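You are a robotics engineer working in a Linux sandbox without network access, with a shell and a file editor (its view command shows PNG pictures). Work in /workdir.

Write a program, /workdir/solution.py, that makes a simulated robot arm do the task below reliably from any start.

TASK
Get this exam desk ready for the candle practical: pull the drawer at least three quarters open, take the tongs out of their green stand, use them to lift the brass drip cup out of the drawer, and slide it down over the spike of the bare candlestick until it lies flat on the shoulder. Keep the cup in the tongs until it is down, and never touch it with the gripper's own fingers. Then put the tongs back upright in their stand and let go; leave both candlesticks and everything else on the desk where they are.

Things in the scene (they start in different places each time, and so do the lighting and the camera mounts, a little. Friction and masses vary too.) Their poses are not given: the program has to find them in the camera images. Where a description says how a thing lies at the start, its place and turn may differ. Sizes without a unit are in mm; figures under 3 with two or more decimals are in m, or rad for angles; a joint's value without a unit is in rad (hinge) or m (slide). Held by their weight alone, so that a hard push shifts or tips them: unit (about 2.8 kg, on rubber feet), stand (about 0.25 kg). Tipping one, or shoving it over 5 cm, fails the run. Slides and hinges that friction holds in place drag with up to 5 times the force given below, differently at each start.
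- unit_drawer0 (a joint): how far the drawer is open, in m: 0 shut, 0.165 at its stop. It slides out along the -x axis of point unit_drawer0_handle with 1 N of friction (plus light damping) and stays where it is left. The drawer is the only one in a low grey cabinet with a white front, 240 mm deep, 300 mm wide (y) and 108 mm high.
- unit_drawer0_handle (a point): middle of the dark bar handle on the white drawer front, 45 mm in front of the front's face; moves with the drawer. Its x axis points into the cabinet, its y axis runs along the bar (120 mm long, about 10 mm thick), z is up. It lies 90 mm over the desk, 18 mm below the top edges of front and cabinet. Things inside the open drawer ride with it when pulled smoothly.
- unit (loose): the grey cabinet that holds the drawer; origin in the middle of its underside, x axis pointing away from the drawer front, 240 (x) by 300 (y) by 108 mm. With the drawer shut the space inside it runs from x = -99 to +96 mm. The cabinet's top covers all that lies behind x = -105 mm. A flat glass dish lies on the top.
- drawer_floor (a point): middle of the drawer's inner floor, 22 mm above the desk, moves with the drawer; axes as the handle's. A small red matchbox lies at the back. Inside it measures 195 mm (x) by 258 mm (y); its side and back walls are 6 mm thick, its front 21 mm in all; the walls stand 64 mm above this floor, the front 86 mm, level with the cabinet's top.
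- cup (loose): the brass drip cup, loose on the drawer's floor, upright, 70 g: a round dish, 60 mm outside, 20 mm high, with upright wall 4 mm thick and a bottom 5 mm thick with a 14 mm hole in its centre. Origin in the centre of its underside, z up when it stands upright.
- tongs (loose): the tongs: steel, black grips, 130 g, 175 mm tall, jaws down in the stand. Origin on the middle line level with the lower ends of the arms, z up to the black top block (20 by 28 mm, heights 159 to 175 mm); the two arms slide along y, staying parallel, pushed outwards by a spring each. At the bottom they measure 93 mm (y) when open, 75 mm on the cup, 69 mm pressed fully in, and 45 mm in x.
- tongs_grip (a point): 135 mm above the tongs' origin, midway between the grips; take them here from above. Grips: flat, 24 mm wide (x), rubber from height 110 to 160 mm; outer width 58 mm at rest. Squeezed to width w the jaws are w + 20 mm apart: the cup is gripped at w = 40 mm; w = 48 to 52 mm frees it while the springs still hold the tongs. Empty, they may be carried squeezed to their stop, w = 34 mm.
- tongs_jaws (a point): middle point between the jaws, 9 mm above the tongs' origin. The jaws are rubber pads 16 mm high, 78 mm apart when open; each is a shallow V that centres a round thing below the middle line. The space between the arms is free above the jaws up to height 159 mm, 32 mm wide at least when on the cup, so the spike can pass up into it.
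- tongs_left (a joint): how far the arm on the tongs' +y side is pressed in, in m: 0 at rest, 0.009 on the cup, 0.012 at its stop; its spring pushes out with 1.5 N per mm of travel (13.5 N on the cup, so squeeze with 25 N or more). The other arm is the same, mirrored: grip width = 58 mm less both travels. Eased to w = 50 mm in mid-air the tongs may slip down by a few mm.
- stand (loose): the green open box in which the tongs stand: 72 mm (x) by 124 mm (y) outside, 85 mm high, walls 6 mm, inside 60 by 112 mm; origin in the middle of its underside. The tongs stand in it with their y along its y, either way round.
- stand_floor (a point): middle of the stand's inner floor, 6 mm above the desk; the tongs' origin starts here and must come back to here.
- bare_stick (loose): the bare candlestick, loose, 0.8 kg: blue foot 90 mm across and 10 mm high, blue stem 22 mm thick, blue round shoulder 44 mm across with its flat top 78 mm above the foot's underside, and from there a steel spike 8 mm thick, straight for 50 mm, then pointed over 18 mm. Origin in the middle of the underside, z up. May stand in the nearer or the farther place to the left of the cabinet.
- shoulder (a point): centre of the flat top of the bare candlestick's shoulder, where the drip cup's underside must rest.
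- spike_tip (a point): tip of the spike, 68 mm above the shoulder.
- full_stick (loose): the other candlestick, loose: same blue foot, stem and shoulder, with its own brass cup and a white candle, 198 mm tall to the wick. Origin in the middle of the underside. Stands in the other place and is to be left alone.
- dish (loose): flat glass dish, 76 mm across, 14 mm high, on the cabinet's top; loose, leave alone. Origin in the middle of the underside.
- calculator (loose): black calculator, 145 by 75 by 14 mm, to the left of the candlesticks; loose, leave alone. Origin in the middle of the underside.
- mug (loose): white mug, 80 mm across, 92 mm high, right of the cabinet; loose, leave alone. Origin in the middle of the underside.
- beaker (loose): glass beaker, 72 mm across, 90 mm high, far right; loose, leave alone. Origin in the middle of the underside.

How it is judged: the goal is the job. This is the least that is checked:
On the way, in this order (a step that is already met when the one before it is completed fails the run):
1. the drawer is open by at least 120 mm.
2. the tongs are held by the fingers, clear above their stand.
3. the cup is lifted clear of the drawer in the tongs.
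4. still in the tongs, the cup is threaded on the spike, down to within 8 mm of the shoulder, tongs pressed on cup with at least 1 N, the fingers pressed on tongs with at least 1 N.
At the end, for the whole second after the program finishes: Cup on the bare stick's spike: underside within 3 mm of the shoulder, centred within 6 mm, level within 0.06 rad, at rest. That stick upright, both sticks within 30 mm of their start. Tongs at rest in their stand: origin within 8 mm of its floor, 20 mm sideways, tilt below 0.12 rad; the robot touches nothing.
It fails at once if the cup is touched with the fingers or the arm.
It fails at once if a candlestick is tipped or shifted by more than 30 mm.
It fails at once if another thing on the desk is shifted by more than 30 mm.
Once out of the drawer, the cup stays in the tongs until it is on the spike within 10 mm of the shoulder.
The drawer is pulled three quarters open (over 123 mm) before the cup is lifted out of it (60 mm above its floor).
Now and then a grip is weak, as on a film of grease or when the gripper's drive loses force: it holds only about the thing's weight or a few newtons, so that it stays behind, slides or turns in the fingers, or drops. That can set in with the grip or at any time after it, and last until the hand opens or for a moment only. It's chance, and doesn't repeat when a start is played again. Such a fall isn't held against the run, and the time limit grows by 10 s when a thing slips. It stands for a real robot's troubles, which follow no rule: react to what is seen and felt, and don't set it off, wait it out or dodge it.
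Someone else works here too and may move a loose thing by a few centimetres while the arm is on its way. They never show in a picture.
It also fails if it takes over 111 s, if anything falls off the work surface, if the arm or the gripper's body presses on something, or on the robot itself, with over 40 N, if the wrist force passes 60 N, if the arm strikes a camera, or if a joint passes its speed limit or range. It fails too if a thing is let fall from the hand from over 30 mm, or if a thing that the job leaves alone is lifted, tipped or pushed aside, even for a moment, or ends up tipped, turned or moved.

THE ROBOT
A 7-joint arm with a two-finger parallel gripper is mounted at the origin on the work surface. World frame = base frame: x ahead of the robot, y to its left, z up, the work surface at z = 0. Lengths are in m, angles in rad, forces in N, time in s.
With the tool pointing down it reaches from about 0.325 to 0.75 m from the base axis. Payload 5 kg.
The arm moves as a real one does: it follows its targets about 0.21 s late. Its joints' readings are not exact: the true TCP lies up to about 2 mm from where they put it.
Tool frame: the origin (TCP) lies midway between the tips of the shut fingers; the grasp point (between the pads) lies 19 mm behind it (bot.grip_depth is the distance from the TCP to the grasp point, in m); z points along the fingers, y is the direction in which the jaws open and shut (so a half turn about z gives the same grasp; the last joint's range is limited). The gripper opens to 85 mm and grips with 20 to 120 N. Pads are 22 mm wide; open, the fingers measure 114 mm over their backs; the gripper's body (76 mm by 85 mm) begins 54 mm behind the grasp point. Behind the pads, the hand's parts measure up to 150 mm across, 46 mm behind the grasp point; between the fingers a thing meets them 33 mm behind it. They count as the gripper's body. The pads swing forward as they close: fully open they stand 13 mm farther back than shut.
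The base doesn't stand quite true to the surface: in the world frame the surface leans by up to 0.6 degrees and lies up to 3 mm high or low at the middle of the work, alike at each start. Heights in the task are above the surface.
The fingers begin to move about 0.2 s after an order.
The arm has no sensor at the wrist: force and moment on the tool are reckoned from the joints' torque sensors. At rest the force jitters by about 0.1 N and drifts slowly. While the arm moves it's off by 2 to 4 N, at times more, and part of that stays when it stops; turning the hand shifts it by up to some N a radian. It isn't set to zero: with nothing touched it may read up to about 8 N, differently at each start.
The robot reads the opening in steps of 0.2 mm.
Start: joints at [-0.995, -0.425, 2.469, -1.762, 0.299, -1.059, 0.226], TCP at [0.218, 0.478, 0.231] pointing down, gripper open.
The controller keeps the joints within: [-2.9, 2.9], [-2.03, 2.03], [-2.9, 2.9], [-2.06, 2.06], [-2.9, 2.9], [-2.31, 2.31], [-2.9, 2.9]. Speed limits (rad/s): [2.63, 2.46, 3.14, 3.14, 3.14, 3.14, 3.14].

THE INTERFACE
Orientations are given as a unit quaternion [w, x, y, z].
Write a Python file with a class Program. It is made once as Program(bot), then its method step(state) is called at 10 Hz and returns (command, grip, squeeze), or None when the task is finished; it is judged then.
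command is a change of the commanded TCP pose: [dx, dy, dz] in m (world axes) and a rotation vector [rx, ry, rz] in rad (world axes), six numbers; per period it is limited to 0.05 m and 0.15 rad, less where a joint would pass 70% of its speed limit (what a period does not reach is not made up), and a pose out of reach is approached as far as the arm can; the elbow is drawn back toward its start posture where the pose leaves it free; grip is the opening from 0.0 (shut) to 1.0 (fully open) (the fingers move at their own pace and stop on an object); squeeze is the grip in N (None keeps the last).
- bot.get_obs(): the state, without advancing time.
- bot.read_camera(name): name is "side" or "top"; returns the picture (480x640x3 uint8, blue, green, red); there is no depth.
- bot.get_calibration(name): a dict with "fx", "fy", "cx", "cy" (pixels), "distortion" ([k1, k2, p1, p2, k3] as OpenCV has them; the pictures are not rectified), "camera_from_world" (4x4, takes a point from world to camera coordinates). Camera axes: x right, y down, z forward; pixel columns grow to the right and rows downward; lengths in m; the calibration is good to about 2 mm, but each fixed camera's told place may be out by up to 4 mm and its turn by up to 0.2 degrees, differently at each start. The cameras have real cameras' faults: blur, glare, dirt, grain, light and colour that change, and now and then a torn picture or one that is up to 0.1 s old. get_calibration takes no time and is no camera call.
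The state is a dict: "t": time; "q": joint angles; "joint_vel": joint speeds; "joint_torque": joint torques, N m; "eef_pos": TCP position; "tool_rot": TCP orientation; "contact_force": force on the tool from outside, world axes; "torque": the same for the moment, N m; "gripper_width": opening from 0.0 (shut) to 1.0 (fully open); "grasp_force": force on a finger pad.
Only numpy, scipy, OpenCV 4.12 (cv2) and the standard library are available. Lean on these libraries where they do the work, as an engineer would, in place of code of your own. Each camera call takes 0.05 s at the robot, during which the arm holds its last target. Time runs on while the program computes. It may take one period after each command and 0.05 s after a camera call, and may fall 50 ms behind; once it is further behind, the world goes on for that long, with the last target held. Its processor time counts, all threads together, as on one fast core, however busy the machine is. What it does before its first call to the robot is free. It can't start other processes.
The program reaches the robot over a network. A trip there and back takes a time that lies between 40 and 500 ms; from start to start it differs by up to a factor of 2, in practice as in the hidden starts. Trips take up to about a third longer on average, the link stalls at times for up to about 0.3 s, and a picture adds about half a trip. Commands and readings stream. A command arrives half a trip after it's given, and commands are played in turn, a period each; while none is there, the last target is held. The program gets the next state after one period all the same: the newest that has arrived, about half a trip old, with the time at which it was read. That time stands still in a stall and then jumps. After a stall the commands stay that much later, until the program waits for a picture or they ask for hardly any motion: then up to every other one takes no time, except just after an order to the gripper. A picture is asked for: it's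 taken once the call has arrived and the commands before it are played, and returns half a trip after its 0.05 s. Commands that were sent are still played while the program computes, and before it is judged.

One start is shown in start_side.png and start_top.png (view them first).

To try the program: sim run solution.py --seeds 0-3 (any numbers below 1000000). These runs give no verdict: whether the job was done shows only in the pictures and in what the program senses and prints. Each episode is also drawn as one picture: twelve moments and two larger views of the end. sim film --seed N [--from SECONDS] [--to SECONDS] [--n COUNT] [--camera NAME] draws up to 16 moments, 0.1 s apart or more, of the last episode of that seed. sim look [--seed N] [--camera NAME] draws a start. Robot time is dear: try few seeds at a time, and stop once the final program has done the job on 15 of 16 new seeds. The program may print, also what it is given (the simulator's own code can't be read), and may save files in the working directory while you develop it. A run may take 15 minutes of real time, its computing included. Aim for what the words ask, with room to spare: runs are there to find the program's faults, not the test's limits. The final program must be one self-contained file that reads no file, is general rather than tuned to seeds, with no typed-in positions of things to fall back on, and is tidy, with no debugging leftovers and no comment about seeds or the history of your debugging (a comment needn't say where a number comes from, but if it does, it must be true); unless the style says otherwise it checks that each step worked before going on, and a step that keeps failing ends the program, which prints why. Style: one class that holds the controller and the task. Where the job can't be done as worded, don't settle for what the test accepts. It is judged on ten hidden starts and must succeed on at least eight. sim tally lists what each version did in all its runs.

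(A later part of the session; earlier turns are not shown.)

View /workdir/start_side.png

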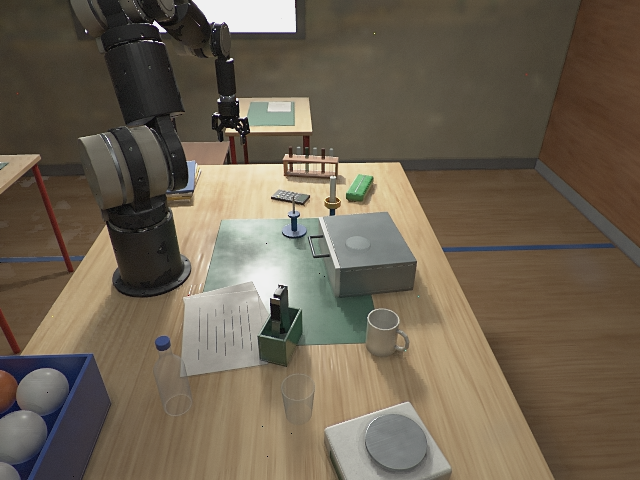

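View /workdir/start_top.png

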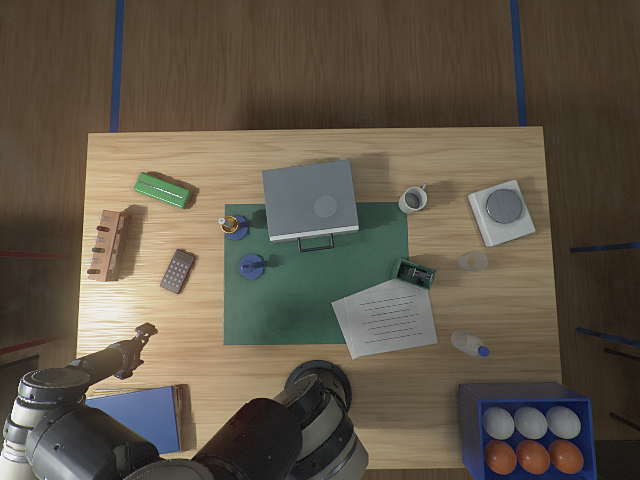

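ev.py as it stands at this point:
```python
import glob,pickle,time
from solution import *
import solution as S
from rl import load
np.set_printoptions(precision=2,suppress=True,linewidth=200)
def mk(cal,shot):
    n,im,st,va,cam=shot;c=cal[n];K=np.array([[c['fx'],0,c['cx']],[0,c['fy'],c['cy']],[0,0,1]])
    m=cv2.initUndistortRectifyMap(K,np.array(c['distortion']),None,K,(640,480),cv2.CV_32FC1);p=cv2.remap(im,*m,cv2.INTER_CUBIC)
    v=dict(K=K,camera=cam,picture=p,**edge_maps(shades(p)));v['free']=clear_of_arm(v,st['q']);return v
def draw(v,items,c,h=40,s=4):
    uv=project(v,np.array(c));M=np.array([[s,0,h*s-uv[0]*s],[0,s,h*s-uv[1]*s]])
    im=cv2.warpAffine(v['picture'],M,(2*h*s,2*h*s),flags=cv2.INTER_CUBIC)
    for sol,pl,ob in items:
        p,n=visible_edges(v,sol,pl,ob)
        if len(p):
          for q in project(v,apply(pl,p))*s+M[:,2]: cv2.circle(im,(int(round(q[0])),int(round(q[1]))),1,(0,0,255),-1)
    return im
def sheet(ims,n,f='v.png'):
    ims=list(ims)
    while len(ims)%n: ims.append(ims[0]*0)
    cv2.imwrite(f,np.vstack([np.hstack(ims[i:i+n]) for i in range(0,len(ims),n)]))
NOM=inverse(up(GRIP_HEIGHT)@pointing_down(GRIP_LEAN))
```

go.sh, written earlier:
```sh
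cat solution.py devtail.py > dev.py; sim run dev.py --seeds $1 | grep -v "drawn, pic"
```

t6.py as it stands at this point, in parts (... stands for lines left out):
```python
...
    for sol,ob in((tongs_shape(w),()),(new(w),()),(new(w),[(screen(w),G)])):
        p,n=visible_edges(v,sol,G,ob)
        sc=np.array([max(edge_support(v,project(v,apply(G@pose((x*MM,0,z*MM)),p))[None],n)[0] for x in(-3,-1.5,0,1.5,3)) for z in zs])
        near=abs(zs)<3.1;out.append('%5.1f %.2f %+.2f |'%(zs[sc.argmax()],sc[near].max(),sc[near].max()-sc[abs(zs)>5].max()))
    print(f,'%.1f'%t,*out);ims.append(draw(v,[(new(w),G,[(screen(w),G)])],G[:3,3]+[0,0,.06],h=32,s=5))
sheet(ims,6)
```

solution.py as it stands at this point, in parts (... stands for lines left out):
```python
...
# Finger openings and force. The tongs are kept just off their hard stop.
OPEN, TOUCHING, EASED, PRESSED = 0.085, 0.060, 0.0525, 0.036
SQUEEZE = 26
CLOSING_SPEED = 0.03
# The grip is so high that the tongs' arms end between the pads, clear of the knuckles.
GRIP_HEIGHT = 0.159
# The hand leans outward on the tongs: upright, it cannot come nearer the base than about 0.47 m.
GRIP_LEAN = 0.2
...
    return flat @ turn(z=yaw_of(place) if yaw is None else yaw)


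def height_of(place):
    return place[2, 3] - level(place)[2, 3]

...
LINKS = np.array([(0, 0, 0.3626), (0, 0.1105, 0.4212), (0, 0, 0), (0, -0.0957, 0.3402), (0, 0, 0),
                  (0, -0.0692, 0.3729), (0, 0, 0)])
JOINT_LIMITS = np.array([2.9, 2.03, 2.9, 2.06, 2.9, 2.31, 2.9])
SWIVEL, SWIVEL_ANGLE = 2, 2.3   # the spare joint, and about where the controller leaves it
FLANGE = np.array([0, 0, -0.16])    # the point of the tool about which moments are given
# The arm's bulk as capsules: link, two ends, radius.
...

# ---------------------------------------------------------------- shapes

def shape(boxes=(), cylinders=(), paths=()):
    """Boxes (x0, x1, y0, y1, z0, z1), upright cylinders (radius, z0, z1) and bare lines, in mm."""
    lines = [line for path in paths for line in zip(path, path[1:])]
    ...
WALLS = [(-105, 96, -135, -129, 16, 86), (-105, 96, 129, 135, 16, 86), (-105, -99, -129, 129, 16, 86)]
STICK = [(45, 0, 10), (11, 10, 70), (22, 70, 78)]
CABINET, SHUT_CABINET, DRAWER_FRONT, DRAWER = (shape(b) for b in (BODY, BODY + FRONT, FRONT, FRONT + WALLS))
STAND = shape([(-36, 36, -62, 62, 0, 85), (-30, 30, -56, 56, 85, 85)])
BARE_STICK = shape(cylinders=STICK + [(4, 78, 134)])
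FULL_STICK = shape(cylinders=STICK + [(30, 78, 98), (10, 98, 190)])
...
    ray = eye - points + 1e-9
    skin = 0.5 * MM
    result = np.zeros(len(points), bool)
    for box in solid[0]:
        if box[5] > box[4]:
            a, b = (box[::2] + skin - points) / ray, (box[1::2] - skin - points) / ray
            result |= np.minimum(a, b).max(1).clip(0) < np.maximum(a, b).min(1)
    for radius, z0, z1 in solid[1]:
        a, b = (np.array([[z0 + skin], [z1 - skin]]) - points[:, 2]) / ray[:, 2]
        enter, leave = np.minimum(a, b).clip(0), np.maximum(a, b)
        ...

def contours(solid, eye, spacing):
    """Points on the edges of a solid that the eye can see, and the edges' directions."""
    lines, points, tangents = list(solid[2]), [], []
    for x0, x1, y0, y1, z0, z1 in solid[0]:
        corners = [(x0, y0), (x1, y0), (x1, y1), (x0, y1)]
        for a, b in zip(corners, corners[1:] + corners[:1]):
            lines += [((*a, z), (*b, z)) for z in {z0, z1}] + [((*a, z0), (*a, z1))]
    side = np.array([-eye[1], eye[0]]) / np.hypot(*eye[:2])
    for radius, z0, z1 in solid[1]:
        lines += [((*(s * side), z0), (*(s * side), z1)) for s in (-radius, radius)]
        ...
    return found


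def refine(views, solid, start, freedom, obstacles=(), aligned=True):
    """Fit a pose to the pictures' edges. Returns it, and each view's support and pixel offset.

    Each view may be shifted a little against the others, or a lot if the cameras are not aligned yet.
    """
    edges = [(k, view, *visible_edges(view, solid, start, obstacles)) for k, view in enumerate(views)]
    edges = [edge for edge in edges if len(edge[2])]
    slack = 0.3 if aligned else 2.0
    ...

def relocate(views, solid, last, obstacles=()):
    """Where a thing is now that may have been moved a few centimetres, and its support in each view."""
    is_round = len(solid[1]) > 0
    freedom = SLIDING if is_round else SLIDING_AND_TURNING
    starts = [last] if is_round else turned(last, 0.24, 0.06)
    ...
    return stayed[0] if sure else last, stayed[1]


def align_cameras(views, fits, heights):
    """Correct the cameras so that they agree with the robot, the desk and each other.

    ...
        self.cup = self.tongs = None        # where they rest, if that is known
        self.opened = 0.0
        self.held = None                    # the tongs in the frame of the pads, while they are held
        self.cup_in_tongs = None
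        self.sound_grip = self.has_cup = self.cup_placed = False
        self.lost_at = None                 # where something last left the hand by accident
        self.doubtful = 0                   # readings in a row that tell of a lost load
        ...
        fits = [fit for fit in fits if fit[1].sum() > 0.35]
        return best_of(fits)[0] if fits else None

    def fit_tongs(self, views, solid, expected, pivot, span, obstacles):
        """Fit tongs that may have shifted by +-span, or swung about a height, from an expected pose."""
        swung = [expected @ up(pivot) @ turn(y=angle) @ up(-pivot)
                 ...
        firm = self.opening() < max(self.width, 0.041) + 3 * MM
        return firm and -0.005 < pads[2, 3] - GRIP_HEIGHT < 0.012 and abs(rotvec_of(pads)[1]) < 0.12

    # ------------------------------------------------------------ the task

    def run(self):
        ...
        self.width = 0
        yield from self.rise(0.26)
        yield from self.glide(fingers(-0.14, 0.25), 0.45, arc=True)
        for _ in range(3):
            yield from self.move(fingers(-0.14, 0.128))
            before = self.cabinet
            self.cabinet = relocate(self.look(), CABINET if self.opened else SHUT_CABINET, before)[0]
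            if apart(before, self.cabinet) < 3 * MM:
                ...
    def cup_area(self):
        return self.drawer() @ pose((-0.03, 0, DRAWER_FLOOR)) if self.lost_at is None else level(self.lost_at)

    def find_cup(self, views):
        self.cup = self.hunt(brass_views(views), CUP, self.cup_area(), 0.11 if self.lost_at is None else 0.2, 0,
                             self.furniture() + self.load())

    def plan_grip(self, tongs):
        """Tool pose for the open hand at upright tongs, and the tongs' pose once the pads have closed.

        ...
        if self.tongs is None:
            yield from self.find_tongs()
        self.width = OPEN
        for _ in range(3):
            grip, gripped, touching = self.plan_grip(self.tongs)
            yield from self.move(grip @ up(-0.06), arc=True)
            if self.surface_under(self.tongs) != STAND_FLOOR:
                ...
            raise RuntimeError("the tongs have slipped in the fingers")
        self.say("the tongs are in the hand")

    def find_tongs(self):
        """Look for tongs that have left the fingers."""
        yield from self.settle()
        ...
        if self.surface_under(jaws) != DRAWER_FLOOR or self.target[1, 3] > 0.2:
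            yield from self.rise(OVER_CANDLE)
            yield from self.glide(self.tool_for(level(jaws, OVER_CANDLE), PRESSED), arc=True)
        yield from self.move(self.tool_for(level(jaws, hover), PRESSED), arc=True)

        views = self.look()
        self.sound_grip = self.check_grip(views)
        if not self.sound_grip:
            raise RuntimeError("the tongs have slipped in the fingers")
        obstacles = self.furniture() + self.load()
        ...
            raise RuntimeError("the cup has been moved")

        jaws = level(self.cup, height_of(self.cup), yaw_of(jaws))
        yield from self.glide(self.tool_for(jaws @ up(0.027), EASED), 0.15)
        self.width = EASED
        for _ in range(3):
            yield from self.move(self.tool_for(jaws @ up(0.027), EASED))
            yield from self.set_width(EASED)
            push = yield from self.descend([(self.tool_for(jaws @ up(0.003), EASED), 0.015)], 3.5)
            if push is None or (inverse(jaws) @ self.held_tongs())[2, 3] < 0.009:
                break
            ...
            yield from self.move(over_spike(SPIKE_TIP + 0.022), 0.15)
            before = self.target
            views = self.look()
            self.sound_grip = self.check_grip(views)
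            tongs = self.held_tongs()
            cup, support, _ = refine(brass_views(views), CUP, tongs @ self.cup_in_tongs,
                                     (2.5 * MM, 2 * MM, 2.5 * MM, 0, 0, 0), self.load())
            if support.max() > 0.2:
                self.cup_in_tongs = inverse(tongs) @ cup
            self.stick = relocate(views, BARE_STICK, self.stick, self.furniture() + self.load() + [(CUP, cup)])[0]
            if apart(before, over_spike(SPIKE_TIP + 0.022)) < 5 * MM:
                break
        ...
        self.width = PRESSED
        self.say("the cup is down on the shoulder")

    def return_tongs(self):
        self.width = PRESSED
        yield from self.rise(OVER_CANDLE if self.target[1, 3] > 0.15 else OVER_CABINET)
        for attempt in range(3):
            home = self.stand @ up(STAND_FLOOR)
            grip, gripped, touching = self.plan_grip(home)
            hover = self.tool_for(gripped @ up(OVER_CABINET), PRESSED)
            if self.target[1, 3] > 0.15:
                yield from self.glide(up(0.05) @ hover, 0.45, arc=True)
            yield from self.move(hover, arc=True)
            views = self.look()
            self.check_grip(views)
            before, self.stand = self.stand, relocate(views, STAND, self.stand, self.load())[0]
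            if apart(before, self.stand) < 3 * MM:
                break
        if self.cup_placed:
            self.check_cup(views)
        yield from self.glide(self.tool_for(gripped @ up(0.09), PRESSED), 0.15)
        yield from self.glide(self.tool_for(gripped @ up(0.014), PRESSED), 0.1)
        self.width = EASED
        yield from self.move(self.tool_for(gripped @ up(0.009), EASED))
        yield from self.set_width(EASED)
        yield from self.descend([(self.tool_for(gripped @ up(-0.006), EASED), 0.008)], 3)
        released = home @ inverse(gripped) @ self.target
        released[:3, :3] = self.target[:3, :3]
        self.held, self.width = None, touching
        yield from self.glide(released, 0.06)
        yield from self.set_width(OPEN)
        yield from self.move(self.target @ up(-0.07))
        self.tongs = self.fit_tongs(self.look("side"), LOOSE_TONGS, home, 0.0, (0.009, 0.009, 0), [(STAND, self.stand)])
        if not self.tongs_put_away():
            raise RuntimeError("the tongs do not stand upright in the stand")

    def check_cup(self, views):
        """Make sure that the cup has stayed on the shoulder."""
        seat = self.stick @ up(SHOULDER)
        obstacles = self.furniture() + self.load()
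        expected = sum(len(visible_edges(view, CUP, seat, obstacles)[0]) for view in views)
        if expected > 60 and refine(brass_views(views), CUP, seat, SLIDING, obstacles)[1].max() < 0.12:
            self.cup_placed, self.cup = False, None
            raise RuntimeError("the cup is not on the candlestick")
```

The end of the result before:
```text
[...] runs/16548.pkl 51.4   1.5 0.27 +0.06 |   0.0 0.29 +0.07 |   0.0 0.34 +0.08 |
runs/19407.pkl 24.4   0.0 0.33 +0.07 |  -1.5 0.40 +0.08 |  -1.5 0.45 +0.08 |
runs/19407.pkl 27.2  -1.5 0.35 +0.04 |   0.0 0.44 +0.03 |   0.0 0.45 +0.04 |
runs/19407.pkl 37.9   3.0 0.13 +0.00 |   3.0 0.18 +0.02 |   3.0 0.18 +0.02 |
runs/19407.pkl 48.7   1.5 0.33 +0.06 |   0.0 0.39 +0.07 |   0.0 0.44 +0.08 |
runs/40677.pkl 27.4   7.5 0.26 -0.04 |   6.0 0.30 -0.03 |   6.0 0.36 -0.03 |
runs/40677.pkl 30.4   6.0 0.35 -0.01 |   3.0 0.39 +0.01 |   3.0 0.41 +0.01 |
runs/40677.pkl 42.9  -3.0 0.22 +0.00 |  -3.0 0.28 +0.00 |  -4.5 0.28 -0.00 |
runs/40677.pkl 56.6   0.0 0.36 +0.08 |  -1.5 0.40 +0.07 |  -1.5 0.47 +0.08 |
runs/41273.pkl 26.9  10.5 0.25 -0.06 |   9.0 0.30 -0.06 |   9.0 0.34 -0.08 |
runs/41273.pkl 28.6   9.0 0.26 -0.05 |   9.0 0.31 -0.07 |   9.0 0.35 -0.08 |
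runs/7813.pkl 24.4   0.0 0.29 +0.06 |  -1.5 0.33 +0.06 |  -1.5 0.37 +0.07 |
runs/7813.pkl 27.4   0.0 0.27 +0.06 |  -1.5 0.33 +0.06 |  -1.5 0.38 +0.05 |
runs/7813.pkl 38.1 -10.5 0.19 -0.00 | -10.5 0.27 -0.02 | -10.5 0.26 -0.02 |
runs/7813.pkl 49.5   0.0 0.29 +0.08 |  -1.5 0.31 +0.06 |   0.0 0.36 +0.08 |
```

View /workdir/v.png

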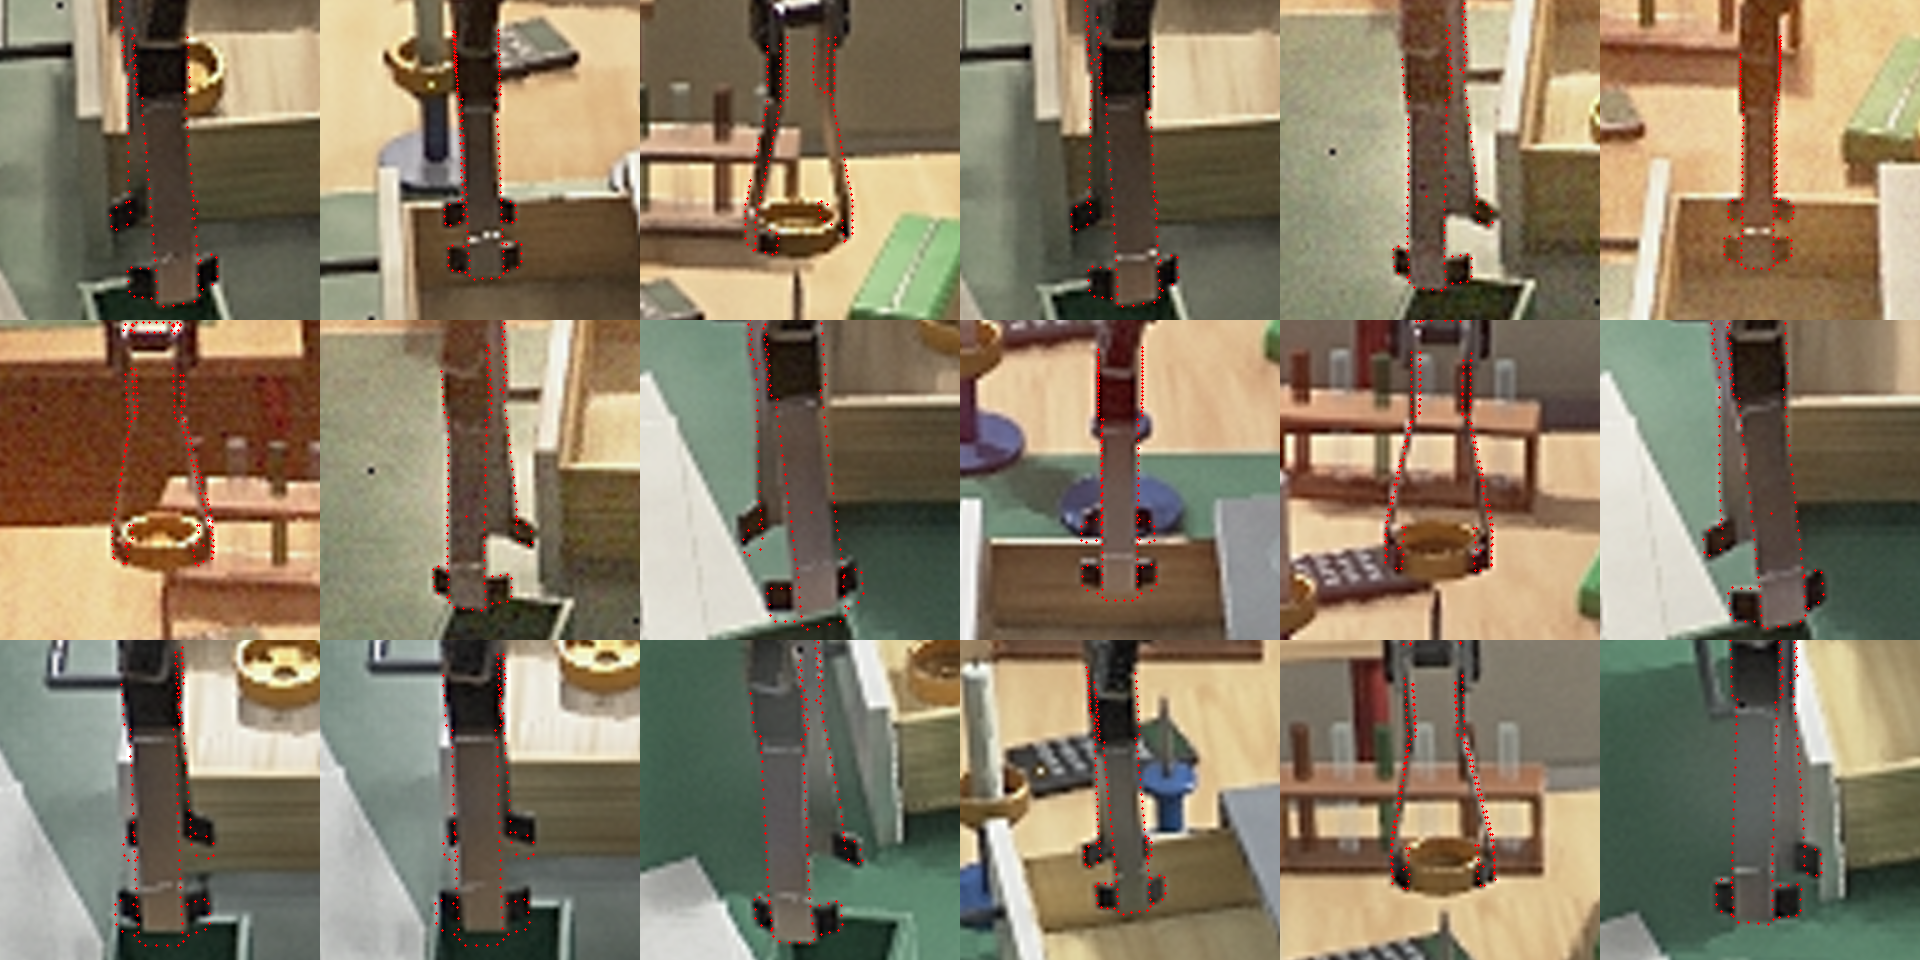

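```bash
cd /workdir; cat > t7.py <<'E'
from ev import *
for f in sorted(glob.glob('runs/*')):
    cal,shots,steps=load(f);o=[];last=None;n=0
    for st,T,w in steps:
        k=(round(st['gripper_width']*85,1),round(w*1e3,1))
        n=n+1 if k==last else 0;last=k
        if n==6 and st['grasp_force']>1: o.append('%.0fs w%.1f F%.2f d%.2f'%(st['t'],k[0],st['grasp_force'],st['grasp_force']-.75*(58-k[0])))
    print(f,o)
for sw,room in((2.3,.02),(2.15,.01),(2.05,.005)):
  S.SWIVEL_ANGLE=sw;o=[]
  for x,y,a in[(.445,-.38,.23),(.438,-.388,.02),(.416,-.418,.23),(.42,-.365,-.08),(.369,-.406,.38),(.419,-.409,-.28),(.46,-.34,.09),(.35,-.43,-.35),(.46,-.43,-.3)]:
    for r in np.arange(0,-.3,-.01):
        if solve_arm(pose((x,y,.01))@turn(z=a)@up(GRIP_HEIGHT)@turn(x=r)@pointing_down(.2)@inverse(pad_frame(EASED)))[1]>room: break
    o.append(r)
  print(sw,np.array(o))
E
python3 t7.py
cat >> t6.py <<'E'
def ends(width):
    g=width/2/MM;paths=[]
    for s in(-1,1):
        paths.append([(x,s*(g+17),z) for x,z in[(-10,8),(-10,0),(10,0),(10,8)]])
        paths.append([(-12,s*g,110),(12,s*g,110)])
        for i in(-1,1): paths.append([(i*x,s*(g+y),z) for x,y,z in[(10,12,1),(21.5,6.5,1),(21.5,4,17),(10,9,17)]])
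    return shape(paths=paths)
print()
for f,t,v,w,G in data:
    out=[]
    for sol,ob in((ends(w),[(screen(w),G)]),):
        p,n=visible_edges(v,sol,G,ob,.002)
        sc=np.array([max(edge_support(v,project(v,apply(G@pose((x*MM,0,z*MM)),p))[None],n)[0] for x in(-3,-1.5,0,1.5,3)) for z in zs])
        near=abs(zs)<3.1;out.append('%5.1f %.2f %+.2f |'%(zs[sc.argmax()],sc[near].max(),sc[near].max()-sc[abs(zs)>5].max()))
    print(f,'%.1f'%t,*out)
E
python3 t6.py | tail -18
```

```text
runs/16548.pkl ['24s w36.2 F15.54 d-0.81', '30s w52.6 F3.83 d-0.22', '34s w39.4 F25.35 d11.40', '35s w39.2 F26.40 d12.30', '48s w36.2 F15.50 d-0.85', '54s w52.6 F3.83 d-0.22']
runs/19407.pkl ['23s w36.2 F15.86 d-0.49', '29s w52.6 F3.83 d-0.22', '32s w39.0 F26.11 d11.86', '45s w36.2 F15.62 d-0.73', '52s w52.6 F3.81 d-0.24']
runs/40677.pkl ['26s w36.4 F17.32 d1.12', '33s w52.6 F4.56 d0.51', '37s w39.2 F23.67 d9.57', '39s w38.2 F28.89 d14.04', '51s w36.2 F15.81 d-0.54', '60s w52.6 F3.84 d-0.21']
runs/41273.pkl ['26s w36.4 F17.54 d1.34', '32s w52.6 F4.44 d0.39', '40s w36.4 F17.52 d1.32', '47s w52.6 F4.31 d0.26', '56s w36.4 F17.52 d1.32', '62s w52.6 F4.31 d0.26', '71s w36.4 F17.55 d1.35']
runs/7813.pkl ['23s w36.2 F15.46 d-0.89', '30s w52.6 F3.84 d-0.21', '33s w38.6 F24.21 d9.66', '46s w36.2 F15.84 d-0.51', '53s w52.6 F3.82 d-0.23']
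2.3 [-0.05 -0.11 -0.14 -0.06 -0.06 -0.24  0.   -0.29 -0.29]
2.15 [-0.01 -0.07 -0.1  -0.01 -0.01 -0.2   0.   -0.24 -0.29]
2.05 [ 0.   -0.06 -0.08  0.    0.   -0.18  0.   -0.23 -0.29]
runs/16548.pkl 25.1   0.0 0.27 +0.18 |
runs/16548.pkl 27.8  -1.5 0.33 +0.19 |
runs/16548.pkl 39.6  10.5 0.09 -0.03 |
runs/16548.pkl 51.4   0.0 0.28 +0.19 |
runs/19407.pkl 24.4  -1.5 0.28 +0.22 |
runs/19407.pkl 27.2  -1.5 0.24 +0.12 |
runs/19407.pkl 37.9   4.5 0.19 +0.01 |
runs/19407.pkl 48.7   0.0 0.30 +0.25 |
runs/40677.pkl 27.4   6.0 0.20 -0.14 |
runs/40677.pkl 30.4   4.5 0.19 -0.01 |
runs/40677.pkl 42.9   1.5 0.21 +0.01 |
runs/40677.pkl 56.6  -1.5 0.33 +0.26 |
runs/41273.pkl 26.9   9.0 0.07 -0.26 |
runs/41273.pkl 28.6   9.0 0.04 -0.27 |
runs/7813.pkl 24.4  -1.5 0.28 +0.21 |
runs/7813.pkl 27.4  -1.5 0.29 +0.16 |
runs/7813.pkl 38.1   4.5 0.07 +0.00 |
runs/7813.pkl 49.5   0.0 0.34 +0.24 |
```

```bash
cd /workdir; python3 - <<'E'
s=open('/workdir/solution.py').read()
def rep(a,b,n=1):
    global s
    assert s.count(a)>=1,a
    s=s.replace(a,b)
a=s.index('def shape(');b=s.index('BODY = [')
s=s[:a]+'''def shape(boxes=(), cylinders=(), paths=(), screens=()):
    """A solid from its parts in mm.

    Boxes (x0, x1, y0, y1, z0, z1) and upright cylinders (radius, z0, z1) have edges and hide things;
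    paths are edges only, and screens are boxes that only hide things.
    """
    lines = [line for path in paths for line in zip(path, path[1:])]
    for x0, x1, y0, y1, z0, z1 in boxes:
        corners = [(x0, y0), (x1, y0), (x1, y1), (x0, y1)]
        for a, b in zip(corners, corners[1:] + corners[:1]):
            lines += [((*a, z0), (*b, z0)), ((*a, z1), (*b, z1)), ((*a, z0), (*a, z1))]
    return {"boxes": np.reshape([*boxes, *screens], (-1, 6)) * MM,
            "cylinders": np.reshape(cylinders, (-1, 3)) * MM, "lines": np.reshape(lines, (-1, 2, 3)) * MM}


def tongs_shape(width, ends_only=False):
    """The tongs squeezed to a grip width; without their long edges, a slip along them shows better."""
    def both_paths(*paths):
        return [[(x, side * (width / 2 / MM + y), z) for x, y, z in path] for path in paths for side in (-1, 1)]

    def both_boxes(*boxes):
        return [(x0, x1, *sorted(side * (width / 2 / MM + y) for y in (y0, y1)), z0, z1)
                for x0, x1, y0, y1, z0, z1 in boxes for side in (-1, 1)]

    jaw = [(10, 12, 1), (21.5, 6.5, 1), (21.5, 4, 17), (10, 9, 17)]
    paths = both_paths(jaw, np.multiply(jaw, (-1, 1, 1)), [(-12, 0, 110), (12, 0, 110)],
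                       [(-10, 17, 8), (-10, 17, 0), (10, 17, 0), (10, 17, 8)])
    screens = both_boxes((-9.5, 9.5, 14, 16, 0, 32), (-9.5, 9.5, 11, 13, 28, 57), (-9.5, 9.5, 5, 7, 53, 82),
                         (-9.5, 9.5, -1, 1, 78, 109), (-18, 18, 8.5, 10, 2, 16))
    if ends_only:
        return shape(paths=paths, screens=screens)
    paths += both_paths(*[[(x, 17, 8), (x, 17, 26), (x, -1, 108)] for x in (-10, 10)], [(-12, 0, 160), (12, 0, 160)])
    return shape(both_boxes((-12, 12, -5, 0, 110, 175)) + [(-10, 10, -14, 14, 159, 175)], (), paths, screens)


'''+s[b:]
rep("STAND = shape([(-36, 36, -62, 62, 0, 85), (-30, 30, -56, 56, 85, 85)])",'''STAND = shape([(-36, 36, -62, 62, 0, 85)],
              paths=[[(-30, -56, 85), (30, -56, 85), (30, 56, 85), (-30, 56, 85), (-30, -56, 85)]])''')
rep('''    for box in solid[0]:
        if box[5] > box[4]:
            a, b = (box[::2] + skin - points) / ray, (box[1::2] - skin - points) / ray
            result |= np.minimum(a, b).max(1).clip(0) < np.maximum(a, b).min(1)
    for radius, z0, z1 in solid[1]:''','''    for box in solid["boxes"]:
        a, b = (box[::2] + skin - points) / ray, (box[1::2] - skin - points) / ray
        result |= np.minimum(a, b).max(1).clip(0) < np.maximum(a, b).min(1)
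    for radius, z0, z1 in solid["cylinders"]:''')
a=s.index("    lines, points, tangents = list(solid[2])");b=s.index("    side = np.array([-eye[1]")
s=s[:a]+'    lines, points, tangents = list(solid["lines"]), [], []\n'+s[b:]
rep("in solid[1]:",'in solid["cylinders"]:');rep("len(solid[1]) > 0",'len(solid["cylinders"]) > 0')
rep("def refine(views, solid, start, freedom, obstacles=(), aligned=True):","def refine(views, solid, start, freedom, obstacles=(), aligned=True, spacing=4 * MM):")
rep("*visible_edges(view, solid, start, obstacles))","*visible_edges(view, solid, start, obstacles, spacing))")
rep("SWIVEL, SWIVEL_ANGLE = 2, 2.3   # the spare joint, and about where the controller leaves it","SWIVEL, SWIVEL_ANGLE = 2, 2.2   # the spare joint, and about where the controller takes it near a limit")
a=s.index("    def fit_tongs(");b=s.index("    # ------------------------------------------------------------ the task")
s=s[:a]+'''    def check_grip(self, side_view):
        """Measure how the tongs sit in the fingers; returns whether that is still a sound grip."""
        views, width, obstacles = [side_view], self.opening(), self.furniture()
        tongs = after_slip(views, tongs_shape(width, ends_only=True), self.held_tongs(), obstacles)
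        tongs = refine(views, tongs_shape(width), tongs, (2 * MM, 0, MM, 0, 0.01, 0), obstacles)[0]
        self.held = inverse(self.tool() @ pad_frame(width)) @ tongs
        pads = inverse(pointing_down(GRIP_LEAN) @ self.held)
        return width < self.width + 3 * MM and pads[2, 3] < GRIP_HEIGHT + 0.01 and abs(rotvec_of(pads)[1]) < 0.12

    def weigh_cant(self):
        """Tongs taken with the hand leaning sideways can stay canted between the pads.

        That presses their springs in further, so the force on the pads tells by how much.
        """
        excess = self.state["grasp_force"] + 0.22 - SPRING_RATE * (0.058 - self.opening()) / 2
        cant = min(excess / (SPRING_RATE / 2) / 0.029, self.cant_limit)
        cant = cant if cant > 0.015 else 0.0
        self.held = self.held @ up(GRIP_HEIGHT) @ turn(x=cant - self.cant) @ up(-GRIP_HEIGHT)
        self.cant = cant

'''+s[b:]
rep("def align_cameras(",'''def after_slip(views, solid, expected, obstacles):
    """The pose of something in the hand that may have slid down or swung about the grip."""
    swung = [expected @ up(GRIP_HEIGHT) @ turn(y=angle) @ up(-GRIP_HEIGHT - 0.014)
             for angle in sorted(np.arange(-0.3, 0.31, 0.015), key=abs)]
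    found = search(views, solid, swung, (0, 0, 0.018), obstacles, step=2 * MM, spacing=2 * MM)
    stayed, slipped = (refine(views, solid, start, (2 * MM, MM, 1.5 * MM, 0, 0, 0), obstacles, spacing=2 * MM)
                       for start in [expected] + found)
    return slipped[0] if slipped[1].sum() > stayed[1].sum() + 0.08 * len(views) else expected


def align_cameras(''')
rep("CLOSING_SPEED = 0.03\n","CLOSING_SPEED = 0.03\nSPRING_RATE = 1500          # N/m, of each arm of the tongs\n")
rep("        self.cup_in_tongs = None\n","        self.cant = self.cant_limit = 0.0   # the tongs' sideways tilt between the pads\n        self.cup_in_tongs = None\n")
a=s.index("    def plan_grip(");b=s.index("    def find_tongs(")
s=s[:a]+'''    def plan_roll(self, tool_at):
        """Far to the right the first joint runs out of range unless the hand leans sideways."""
        return self.first_in_reach(np.arange(0, -0.28, -0.03), lambda roll: [tool_at(roll)], room=0.015)

    def take_tongs(self):
        def at_grip(roll):
            return (self.tongs @ up(GRIP_HEIGHT - 0.02 * roll) @ turn(x=roll) @ pointing_down(GRIP_LEAN)
                    @ inverse(pad_frame(EASED)))

        if self.tongs is None:
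            yield from self.find_tongs()
        self.width = OPEN
        for _ in range(3):
            roll = self.plan_roll(at_grip)
            yield from self.move(at_grip(roll) @ up(-0.06), arc=True)
            if self.surface_under(self.tongs) != STAND_FLOOR:
                break
            before, self.stand = self.stand, relocate(self.look("side"), STAND, self.stand)[0]
            self.tongs = self.stand @ inverse(before) @ self.tongs
            if apart(before, self.stand) < 3 * MM:
                break
        yield from self.glide(at_grip(roll), 0.1)
        self.width = TOUCHING - 0.035 * roll
        yield from self.move(at_grip(roll))
        yield from self.set_width(EASED)
        self.held = inverse(up(GRIP_HEIGHT) @ pointing_down(GRIP_LEAN))
        self.sound_grip, self.cant, self.cant_limit = True, 0.0, -roll
        tongs = tipped(self.tongs, roll)
        if roll:    # tip the tongs into line with the pads while they still bear on the floor
            yield from self.glide(self.tool_for(tongs, EASED), 0.03)
        yield from self.glide(self.tool_for(tongs @ up(0.006), EASED))
        self.width = PRESSED
        yield from self.glide(self.tool_for(tongs @ up(0.02), PRESSED), 0.04)
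        yield from self.move(self.tool_for(tongs @ up(OVER_CABINET), PRESSED), 0.18)
        self.sound_grip = self.check_grip(*self.look("side"))
        if not self.sound_grip:
            raise RuntimeError("the tongs have slipped in the fingers")
        self.say("the tongs are in the hand")

'''+s[b:]
rep("def height_of(",'''def tipped(tongs, roll):
    """Standing tongs tipped sideways over the end of one arm."""
    return tongs @ up(0.043 * abs(roll)) @ turn(x=roll)


def height_of(''')
rep('''        yield from self.move(self.tool_for(level(jaws, hover), PRESSED), arc=True)

        views = self.look()
        self.sound_grip = self.check_grip(views)
''','''        yield from self.glide(self.tool_for(level(jaws, hover), EASED), arc=True)
        self.width = EASED
        yield from self.move(self.target)
        yield from self.set_width(EASED)

        views = self.look()
        self.weigh_cant()
        self.sound_grip = self.check_grip(views[1])
''')
rep('''        yield from self.glide(self.tool_for(jaws @ up(0.027), EASED), 0.15)
        self.width = EASED
        for _ in range(3):
            yield from self.move(self.tool_for(jaws @ up(0.027), EASED))
            yield from self.set_width(EASED)
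''','''        for _ in range(3):
            yield from self.move(self.tool_for(jaws @ up(0.027), EASED), 0.15)
''')
a=s.index("            self.sound_grip = self.check_grip(views)\n            tongs = self.held_tongs()");b=s.index("            self.stick = relocate(views, BARE")
s=s[:a]+'''            tongs, brass = self.held_tongs(), brass_views(views)
            cup = after_slip(brass, CUP, tongs @ self.cup_in_tongs, self.load())
            cup = refine(brass, CUP, cup, (2.5 * MM, 2 * MM + 0.1 * self.cant, MM, 0, 0, 0), self.load())[0]
            self.cup_in_tongs = inverse(tongs) @ cup
'''+s[b:]
a=s.index("    def return_tongs(");b=s.index("    def check_cup(")
s=s[:a]+'''    def return_tongs(self):
        def over_floor(height, roll):
            return self.tool_for(tipped(self.stand @ up(STAND_FLOOR), roll) @ up(height), self.width)

        self.width = PRESSED
        yield from self.rise(OVER_CANDLE if self.target[1, 3] > 0.15 else OVER_CABINET)
        for _ in range(3):
            roll = self.plan_roll(lambda roll: over_floor(0, roll))
            if self.target[1, 3] > 0.15:
                yield from self.glide(over_floor(0.19, roll), 0.45, arc=True)
            yield from self.move(over_floor(OVER_CABINET, roll), arc=True)
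            views = self.look()
            self.check_grip(views[1])
            before, self.stand = self.stand, relocate(views, STAND, self.stand, self.load())[0]
            if apart(before, self.stand) < 3 * MM:
                break
        if self.cup_placed:
            self.check_cup(views)
        yield from self.glide(over_floor(0.09, roll), 0.15)
        yield from self.glide(over_floor(0.014, roll), 0.1)
        self.width = EASED
        yield from self.move(over_floor(0.009, roll))
        yield from self.set_width(EASED)
        yield from self.descend([(over_floor(-0.008, roll), 0.008)], 3)
        upright = pose((over_floor(0, 0) - over_floor(0, roll))[:3, 3]) @ self.target
        self.held, self.width = None, TOUCHING - 0.035 * roll
        yield from self.glide(upright, 0.06)
        yield from self.set_width(OPEN)
        yield from self.move(self.target @ up(-0.07))
        self.tongs = self.fit_in_stand(self.look("side"))
        if not self.tongs_put_away():
            raise RuntimeError("the tongs do not stand upright in the stand")

    def fit_in_stand(self, views):
        """The pose of the tongs in their stand, upright or leaning on its wall."""
        home, obstacles = self.stand @ up(STAND_FLOOR), [(STAND, self.stand)]
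        leaning = [home @ turn(y=angle) for angle in (0, -0.1, 0.1, -0.2, 0.2, -0.3, 0.3)]
        found = search(views, LOOSE_TONGS, leaning, (0.009, 0.009, 0), obstacles)
        stayed, moved = (refine(views, LOOSE_TONGS, start, (3 * MM, 3 * MM, 0, 0, 0.01, 0), obstacles)
                         for start in [home] + found)
        return moved[0] if moved[1].sum() > stayed[1].sum() + 0.08 else stayed[0]

'''+s[b:]
open('/workdir/solution.py','w').write(s)
s=open('/workdir/devtail.py').read()
a=s.index("    def plan_grip");b=s.index("    def find_cup")
s=s[:a]+'''    def plan_roll(s, t):
        r = super().plan_roll(t); _log('roll %.2f' % r, s.stand[:2, 3]); return r
    def weigh_cant(s):
        super().weigh_cant(); _log('cant %.3f' % s.cant, 'F %.2f' % s.state['grasp_force'])
    def fit_in_stand(s, v):
        r = super().fit_in_stand(v); o = inverse(s.stand) @ r; _log('in stand', o[:3, 3] / MM, rotvec_of(o)); return r
'''+s[b:]
open('/workdir/devtail.py','w').write(s)
E
sh go.sh 2;  sh go.sh 6-9
```

```text
seed 2: ran (61.41 s, 1.27 s of it while the program computed)
  peaks (forces smoothed over 0.04 s; joint_speed as a share of its limit): {'wrist_N': 18.39, 'joint_speed': 0.35}
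  printed:
    runs/41273.pkl
          .  8.2 reloc SHUT_CABINET [-0.32  1.06] [0.63 0.48]
          . 19.0 reloc CABINET [-0.04 -0.04] [0.53 0.54]
     19.0 s: the drawer is 148 mm open
          . 19.0 cup [-37.85  30.42  22.  ]
          . 19.0 roll -0.03 [ 0.42 -0.37]
          . 21.6 reloc STAND [0. 0.] [0.57]
          . 27.4 grip [ -0.06   0.   158.34] pitch 0.003 True
     27.4 s: the tongs are in the hand
          . 30.2 cant 0.025 F 4.40
          . 30.2 grip [  1.    -0.02 159.05] pitch 0.004 True
          . 30.2 reloc CUP [0. 0.] [0.   0.34]
          . 34.0 descend None h 25.3
     35.6 s: the cup is in the tongs
          . 41.4 reloc BARE_STICK [0.06 0.81] [0.37 0.33]
          . 42.5 cup in tongs [ 2.29  0.14 -1.73] yaw 1.49 [0.64 0.21]
          . 46.9 descend [-0.81  0.09  6.74 -0.28  0.09  0.  ] h 78.2
     48.0 s: the cup is down on the shoulder
          . 48.9 roll 0.00 [ 0.42 -0.37]
          . 53.1 grip [  0.06  -0.02 159.57] pitch 0.002 True
          . 53.1 reloc STAND [0. 0.] [0.19 0.59]
          . 57.6 descend [ 0.05 -0.9   6.86 -0.1   0.22  0.03] h 5.9
          . 60.0 in stand [-0.83 -0.82  6.  ] [-0. -0. -0.]
     60.0 s: done: the cup is on the shoulder and the tongs are back in their stand
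1 run
seed 6: ran (64.0 s, 1.32 s of it while the program computed)
  peaks (forces smoothed over 0.04 s; joint_speed as a share of its limit): {'wrist_N': 17.5, 'joint_speed': 0.35}
  printed:
    runs/40677.pkl
          .  8.2 reloc SHUT_CABINET [0.08 1.23] [0.56 0.57]
          . 19.3 reloc CABINET [-0.32 -0.35] [0.48 0.51]
     19.3 s: the drawer is 149 mm open
          . 19.3 cup [-23.14  16.15  22.  ]
          . 19.3 roll -0.09 [ 0.42 -0.42]
          . 21.7 reloc STAND [0. 0.] [0.52]
          . 28.1 grip [  1.9   -0.36 153.9 ] pitch -0.013 True
     28.1 s: the tongs are in the hand
          . 31.1 cant 0.063 F 5.24
          . 31.1 grip [  2.    -0.71 162.17] pitch 0.006 True
          . 31.1 reloc CUP [0.32 0.96] [0.34 0.59]
          . 34.9 descend None h 25.4
     36.5 s: the cup is in the tongs
          . 42.0 reloc BARE_STICK [-0.17 -0.2 ] [0.33 0.43]
          . 43.2 cup in tongs [ 3.59  0.56 -1.23] yaw 1.49 [0.52 0.24]
          . 47.6 descend [-0.19 -0.07  3.49 -0.16 -0.01  0.02] h 78.4
     48.7 s: the cup is down on the shoulder
          . 49.6 roll -0.03 [ 0.42 -0.42]
          . 55.6 grip [  1.4   -0.71 161.66] pitch 0.004 True
          . 55.6 reloc STAND [0. 0.] [0.   0.58]
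          . 60.1 descend [ 1.39 -1.15  9.72 -0.35  0.12  0.21] h 6.7
          . 62.6 in stand [1.61 0.31 6.  ] [0. 0. 0.]
     62.6 s: done: the cup is on the shoulder and the tongs are back in their stand
seed 7: ran (61.05 s, 1.27 s of it while the program computed)
  peaks (forces smoothed over 0.04 s; joint_speed as a share of its limit): {'wrist_N': 14.83, 'joint_speed': 0.33}
  printed:
    runs/22720.pkl
          .  6.0 reloc SHUT_CABINET [0.24 0.71] [0.67 0.54]
          . 17.1 reloc CABINET [0.33 0.36] [0.54 0.57]
     17.1 s: the drawer is 150 mm open
          . 17.1 cup [-49.33  52.02  22.  ]
          . 17.1 roll 0.00 [ 0.38 -0.31]
          . 19.0 reloc STAND [0. 0.] [0.52]
          . 24.0 grip [  0.5    0.   159.53] pitch 0.003 True
     24.0 s: the tongs are in the hand
          . 26.9 cant 0.000 F 3.83
          . 26.9 grip [  1.01   0.   159.8 ] pitch 0.001 True
          . 26.9 reloc CUP [0.02 1.52] [0.44 0.34]
          . 30.8 descend None h 25.3
     32.4 s: the cup is in the tongs
          . 38.7 reloc BARE_STICK [-0.   -0.18] [0.52 0.45]
          . 39.8 cup in tongs [ 2.24  0.3  -0.99] yaw 2.20 [0.54 0.4 ]
          . 44.3 descend [-0.89 -0.2   8.53 -0.25  0.16 -0.04] h 78.7
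     45.6 s: the cup is down on the shoulder
          . 46.5 roll 0.00 [ 0.38 -0.31]
          . 52.8 grip [  0.63   0.   160.2 ] pitch 0.004 True
          . 52.8 reloc STAND [0. 0.] [0.1  0.53]
          . 57.4 descend [0.18 0.25 3.31 0.05 0.09 0.02] h 4.5
          . 59.6 in stand [ 0.3 -0.7  6. ] [ 0. -0. -0.]
     59.6 s: done: the cup is on the shoulder and the tongs are back in their stand
seed 8: ran (62.6 s, 1.36 s of it while the program computed)
  peaks (forces smoothed over 0.04 s; joint_speed as a share of its limit): {'wrist_N': 14.9, 'joint_speed': 0.47}
  printed:
    runs/52934.pkl
          .  6.2 reloc SHUT_CABINET [0.08 1.18] [0.66 0.61]
          . 17.2 reloc CABINET [-0.2  -0.38] [0.54 0.56]
     17.2 s: the drawer is 149 mm open
          . 17.2 cup [-25.77 -16.46  22.  ]
          . 17.2 roll 0.00 [ 0.46 -0.34]
          . 20.1 reloc STAND [0. 0.] [0.58]
          . 25.8 grip [ -0.4   -0.   159.85] pitch 0.002 True
     25.8 s: the tongs are in the hand
          . 28.6 cant 0.000 F 3.83
          . 28.6 grip [ -0.    -0.   160.66] pitch 0.004 True
          . 28.6 reloc CUP [ 1.15 -1.23] [0.43 0.49]
          . 32.5 descend None h 25.7
     34.1 s: the cup is in the tongs
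          . 39.9 reloc BARE_STICK [0.18 0.34] [0.43 0.43]
          . 41.8 cup in tongs [ 1.74  0.55 -0.52] yaw 1.50 [0.32 0.3 ]
          . 46.1 descend [-0.42 -0.29  6.89 -0.3   0.07 -0.  ] h 78.5
     47.2 s: the cup is down on the shoulder
          . 48.1 roll 0.00 [ 0.46 -0.34]
          . 54.2 grip [ -0.65  -0.   161.22] pitch 0.002 True
          . 54.2 reloc STAND [0. 0.] [0.08 0.6 ]
          . 59.0 descend [ 0.07  0.22  8.38  0.1   0.3  -0.01] h 3.1
          . 61.2 in stand [-0.41 -1.47  6.  ] [0. 0. 0.]
     61.2 s: done: the cup is on the shoulder and the tongs are back in their stand
seed 9: ran (61.57 s, 1.48 s of it while the program computed)
  peaks (forces smoothed over 0.04 s; joint_speed as a share of its limit): {'wrist_N': 14.28, 'joint_speed': 0.37}
  printed:
    runs/10580.pkl
          .  7.6 reloc SHUT_CABINET [-0.1   0.36] [0.54 0.59]
          . 18.6 reloc CABINET [0.6  0.13] [0.48 0.56]
     18.6 s: the drawer is 150 mm open
          . 18.6 cup [-32.42  60.22  22.  ]
          . 18.6 roll 0.00 [ 0.44 -0.28]
          . 20.7 reloc STAND [0. 0.] [0.54]
          . 25.9 grip [ -0.23  -0.   159.59] pitch -0.002 True
     25.9 s: the tongs are in the hand
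          . 29.0 cant 0.000 F 3.84
          . 29.0 grip [  1.55  -0.   159.74] pitch 0.003 True
          . 29.0 reloc CUP [0. 0.] [0.25 0.44]
          . 32.8 descend None h 25.2
     34.4 s: the cup is in the tongs
          . 39.6 reloc BARE_STICK [0.07 0.51] [0.39 0.43]
          . 40.9 cup in tongs [ 0.8  -0.43 -1.43] yaw 1.50 [0.46 0.36]
          . 45.4 descend [-1.78  0.01 12.24 -0.35  0.49 -0.05] h 77.7
     46.5 s: the cup is down on the shoulder
          . 47.4 roll 0.00 [ 0.44 -0.28]
          . 53.3 grip [ -0.    -0.   160.29] pitch 0.001 True
          . 53.3 reloc STAND [0. 0.] [0.   0.56]
          . 57.9 descend [-0.44 -0.53  8.24 -0.03  0.28  0.03] h 4.1
          . 60.2 in stand [-0.29 -1.09  6.  ] [ 0.   -0.01 -0.  ]
     60.2 s: done: the cup is on the shoulder and the tongs are back in their stand
4 run
```

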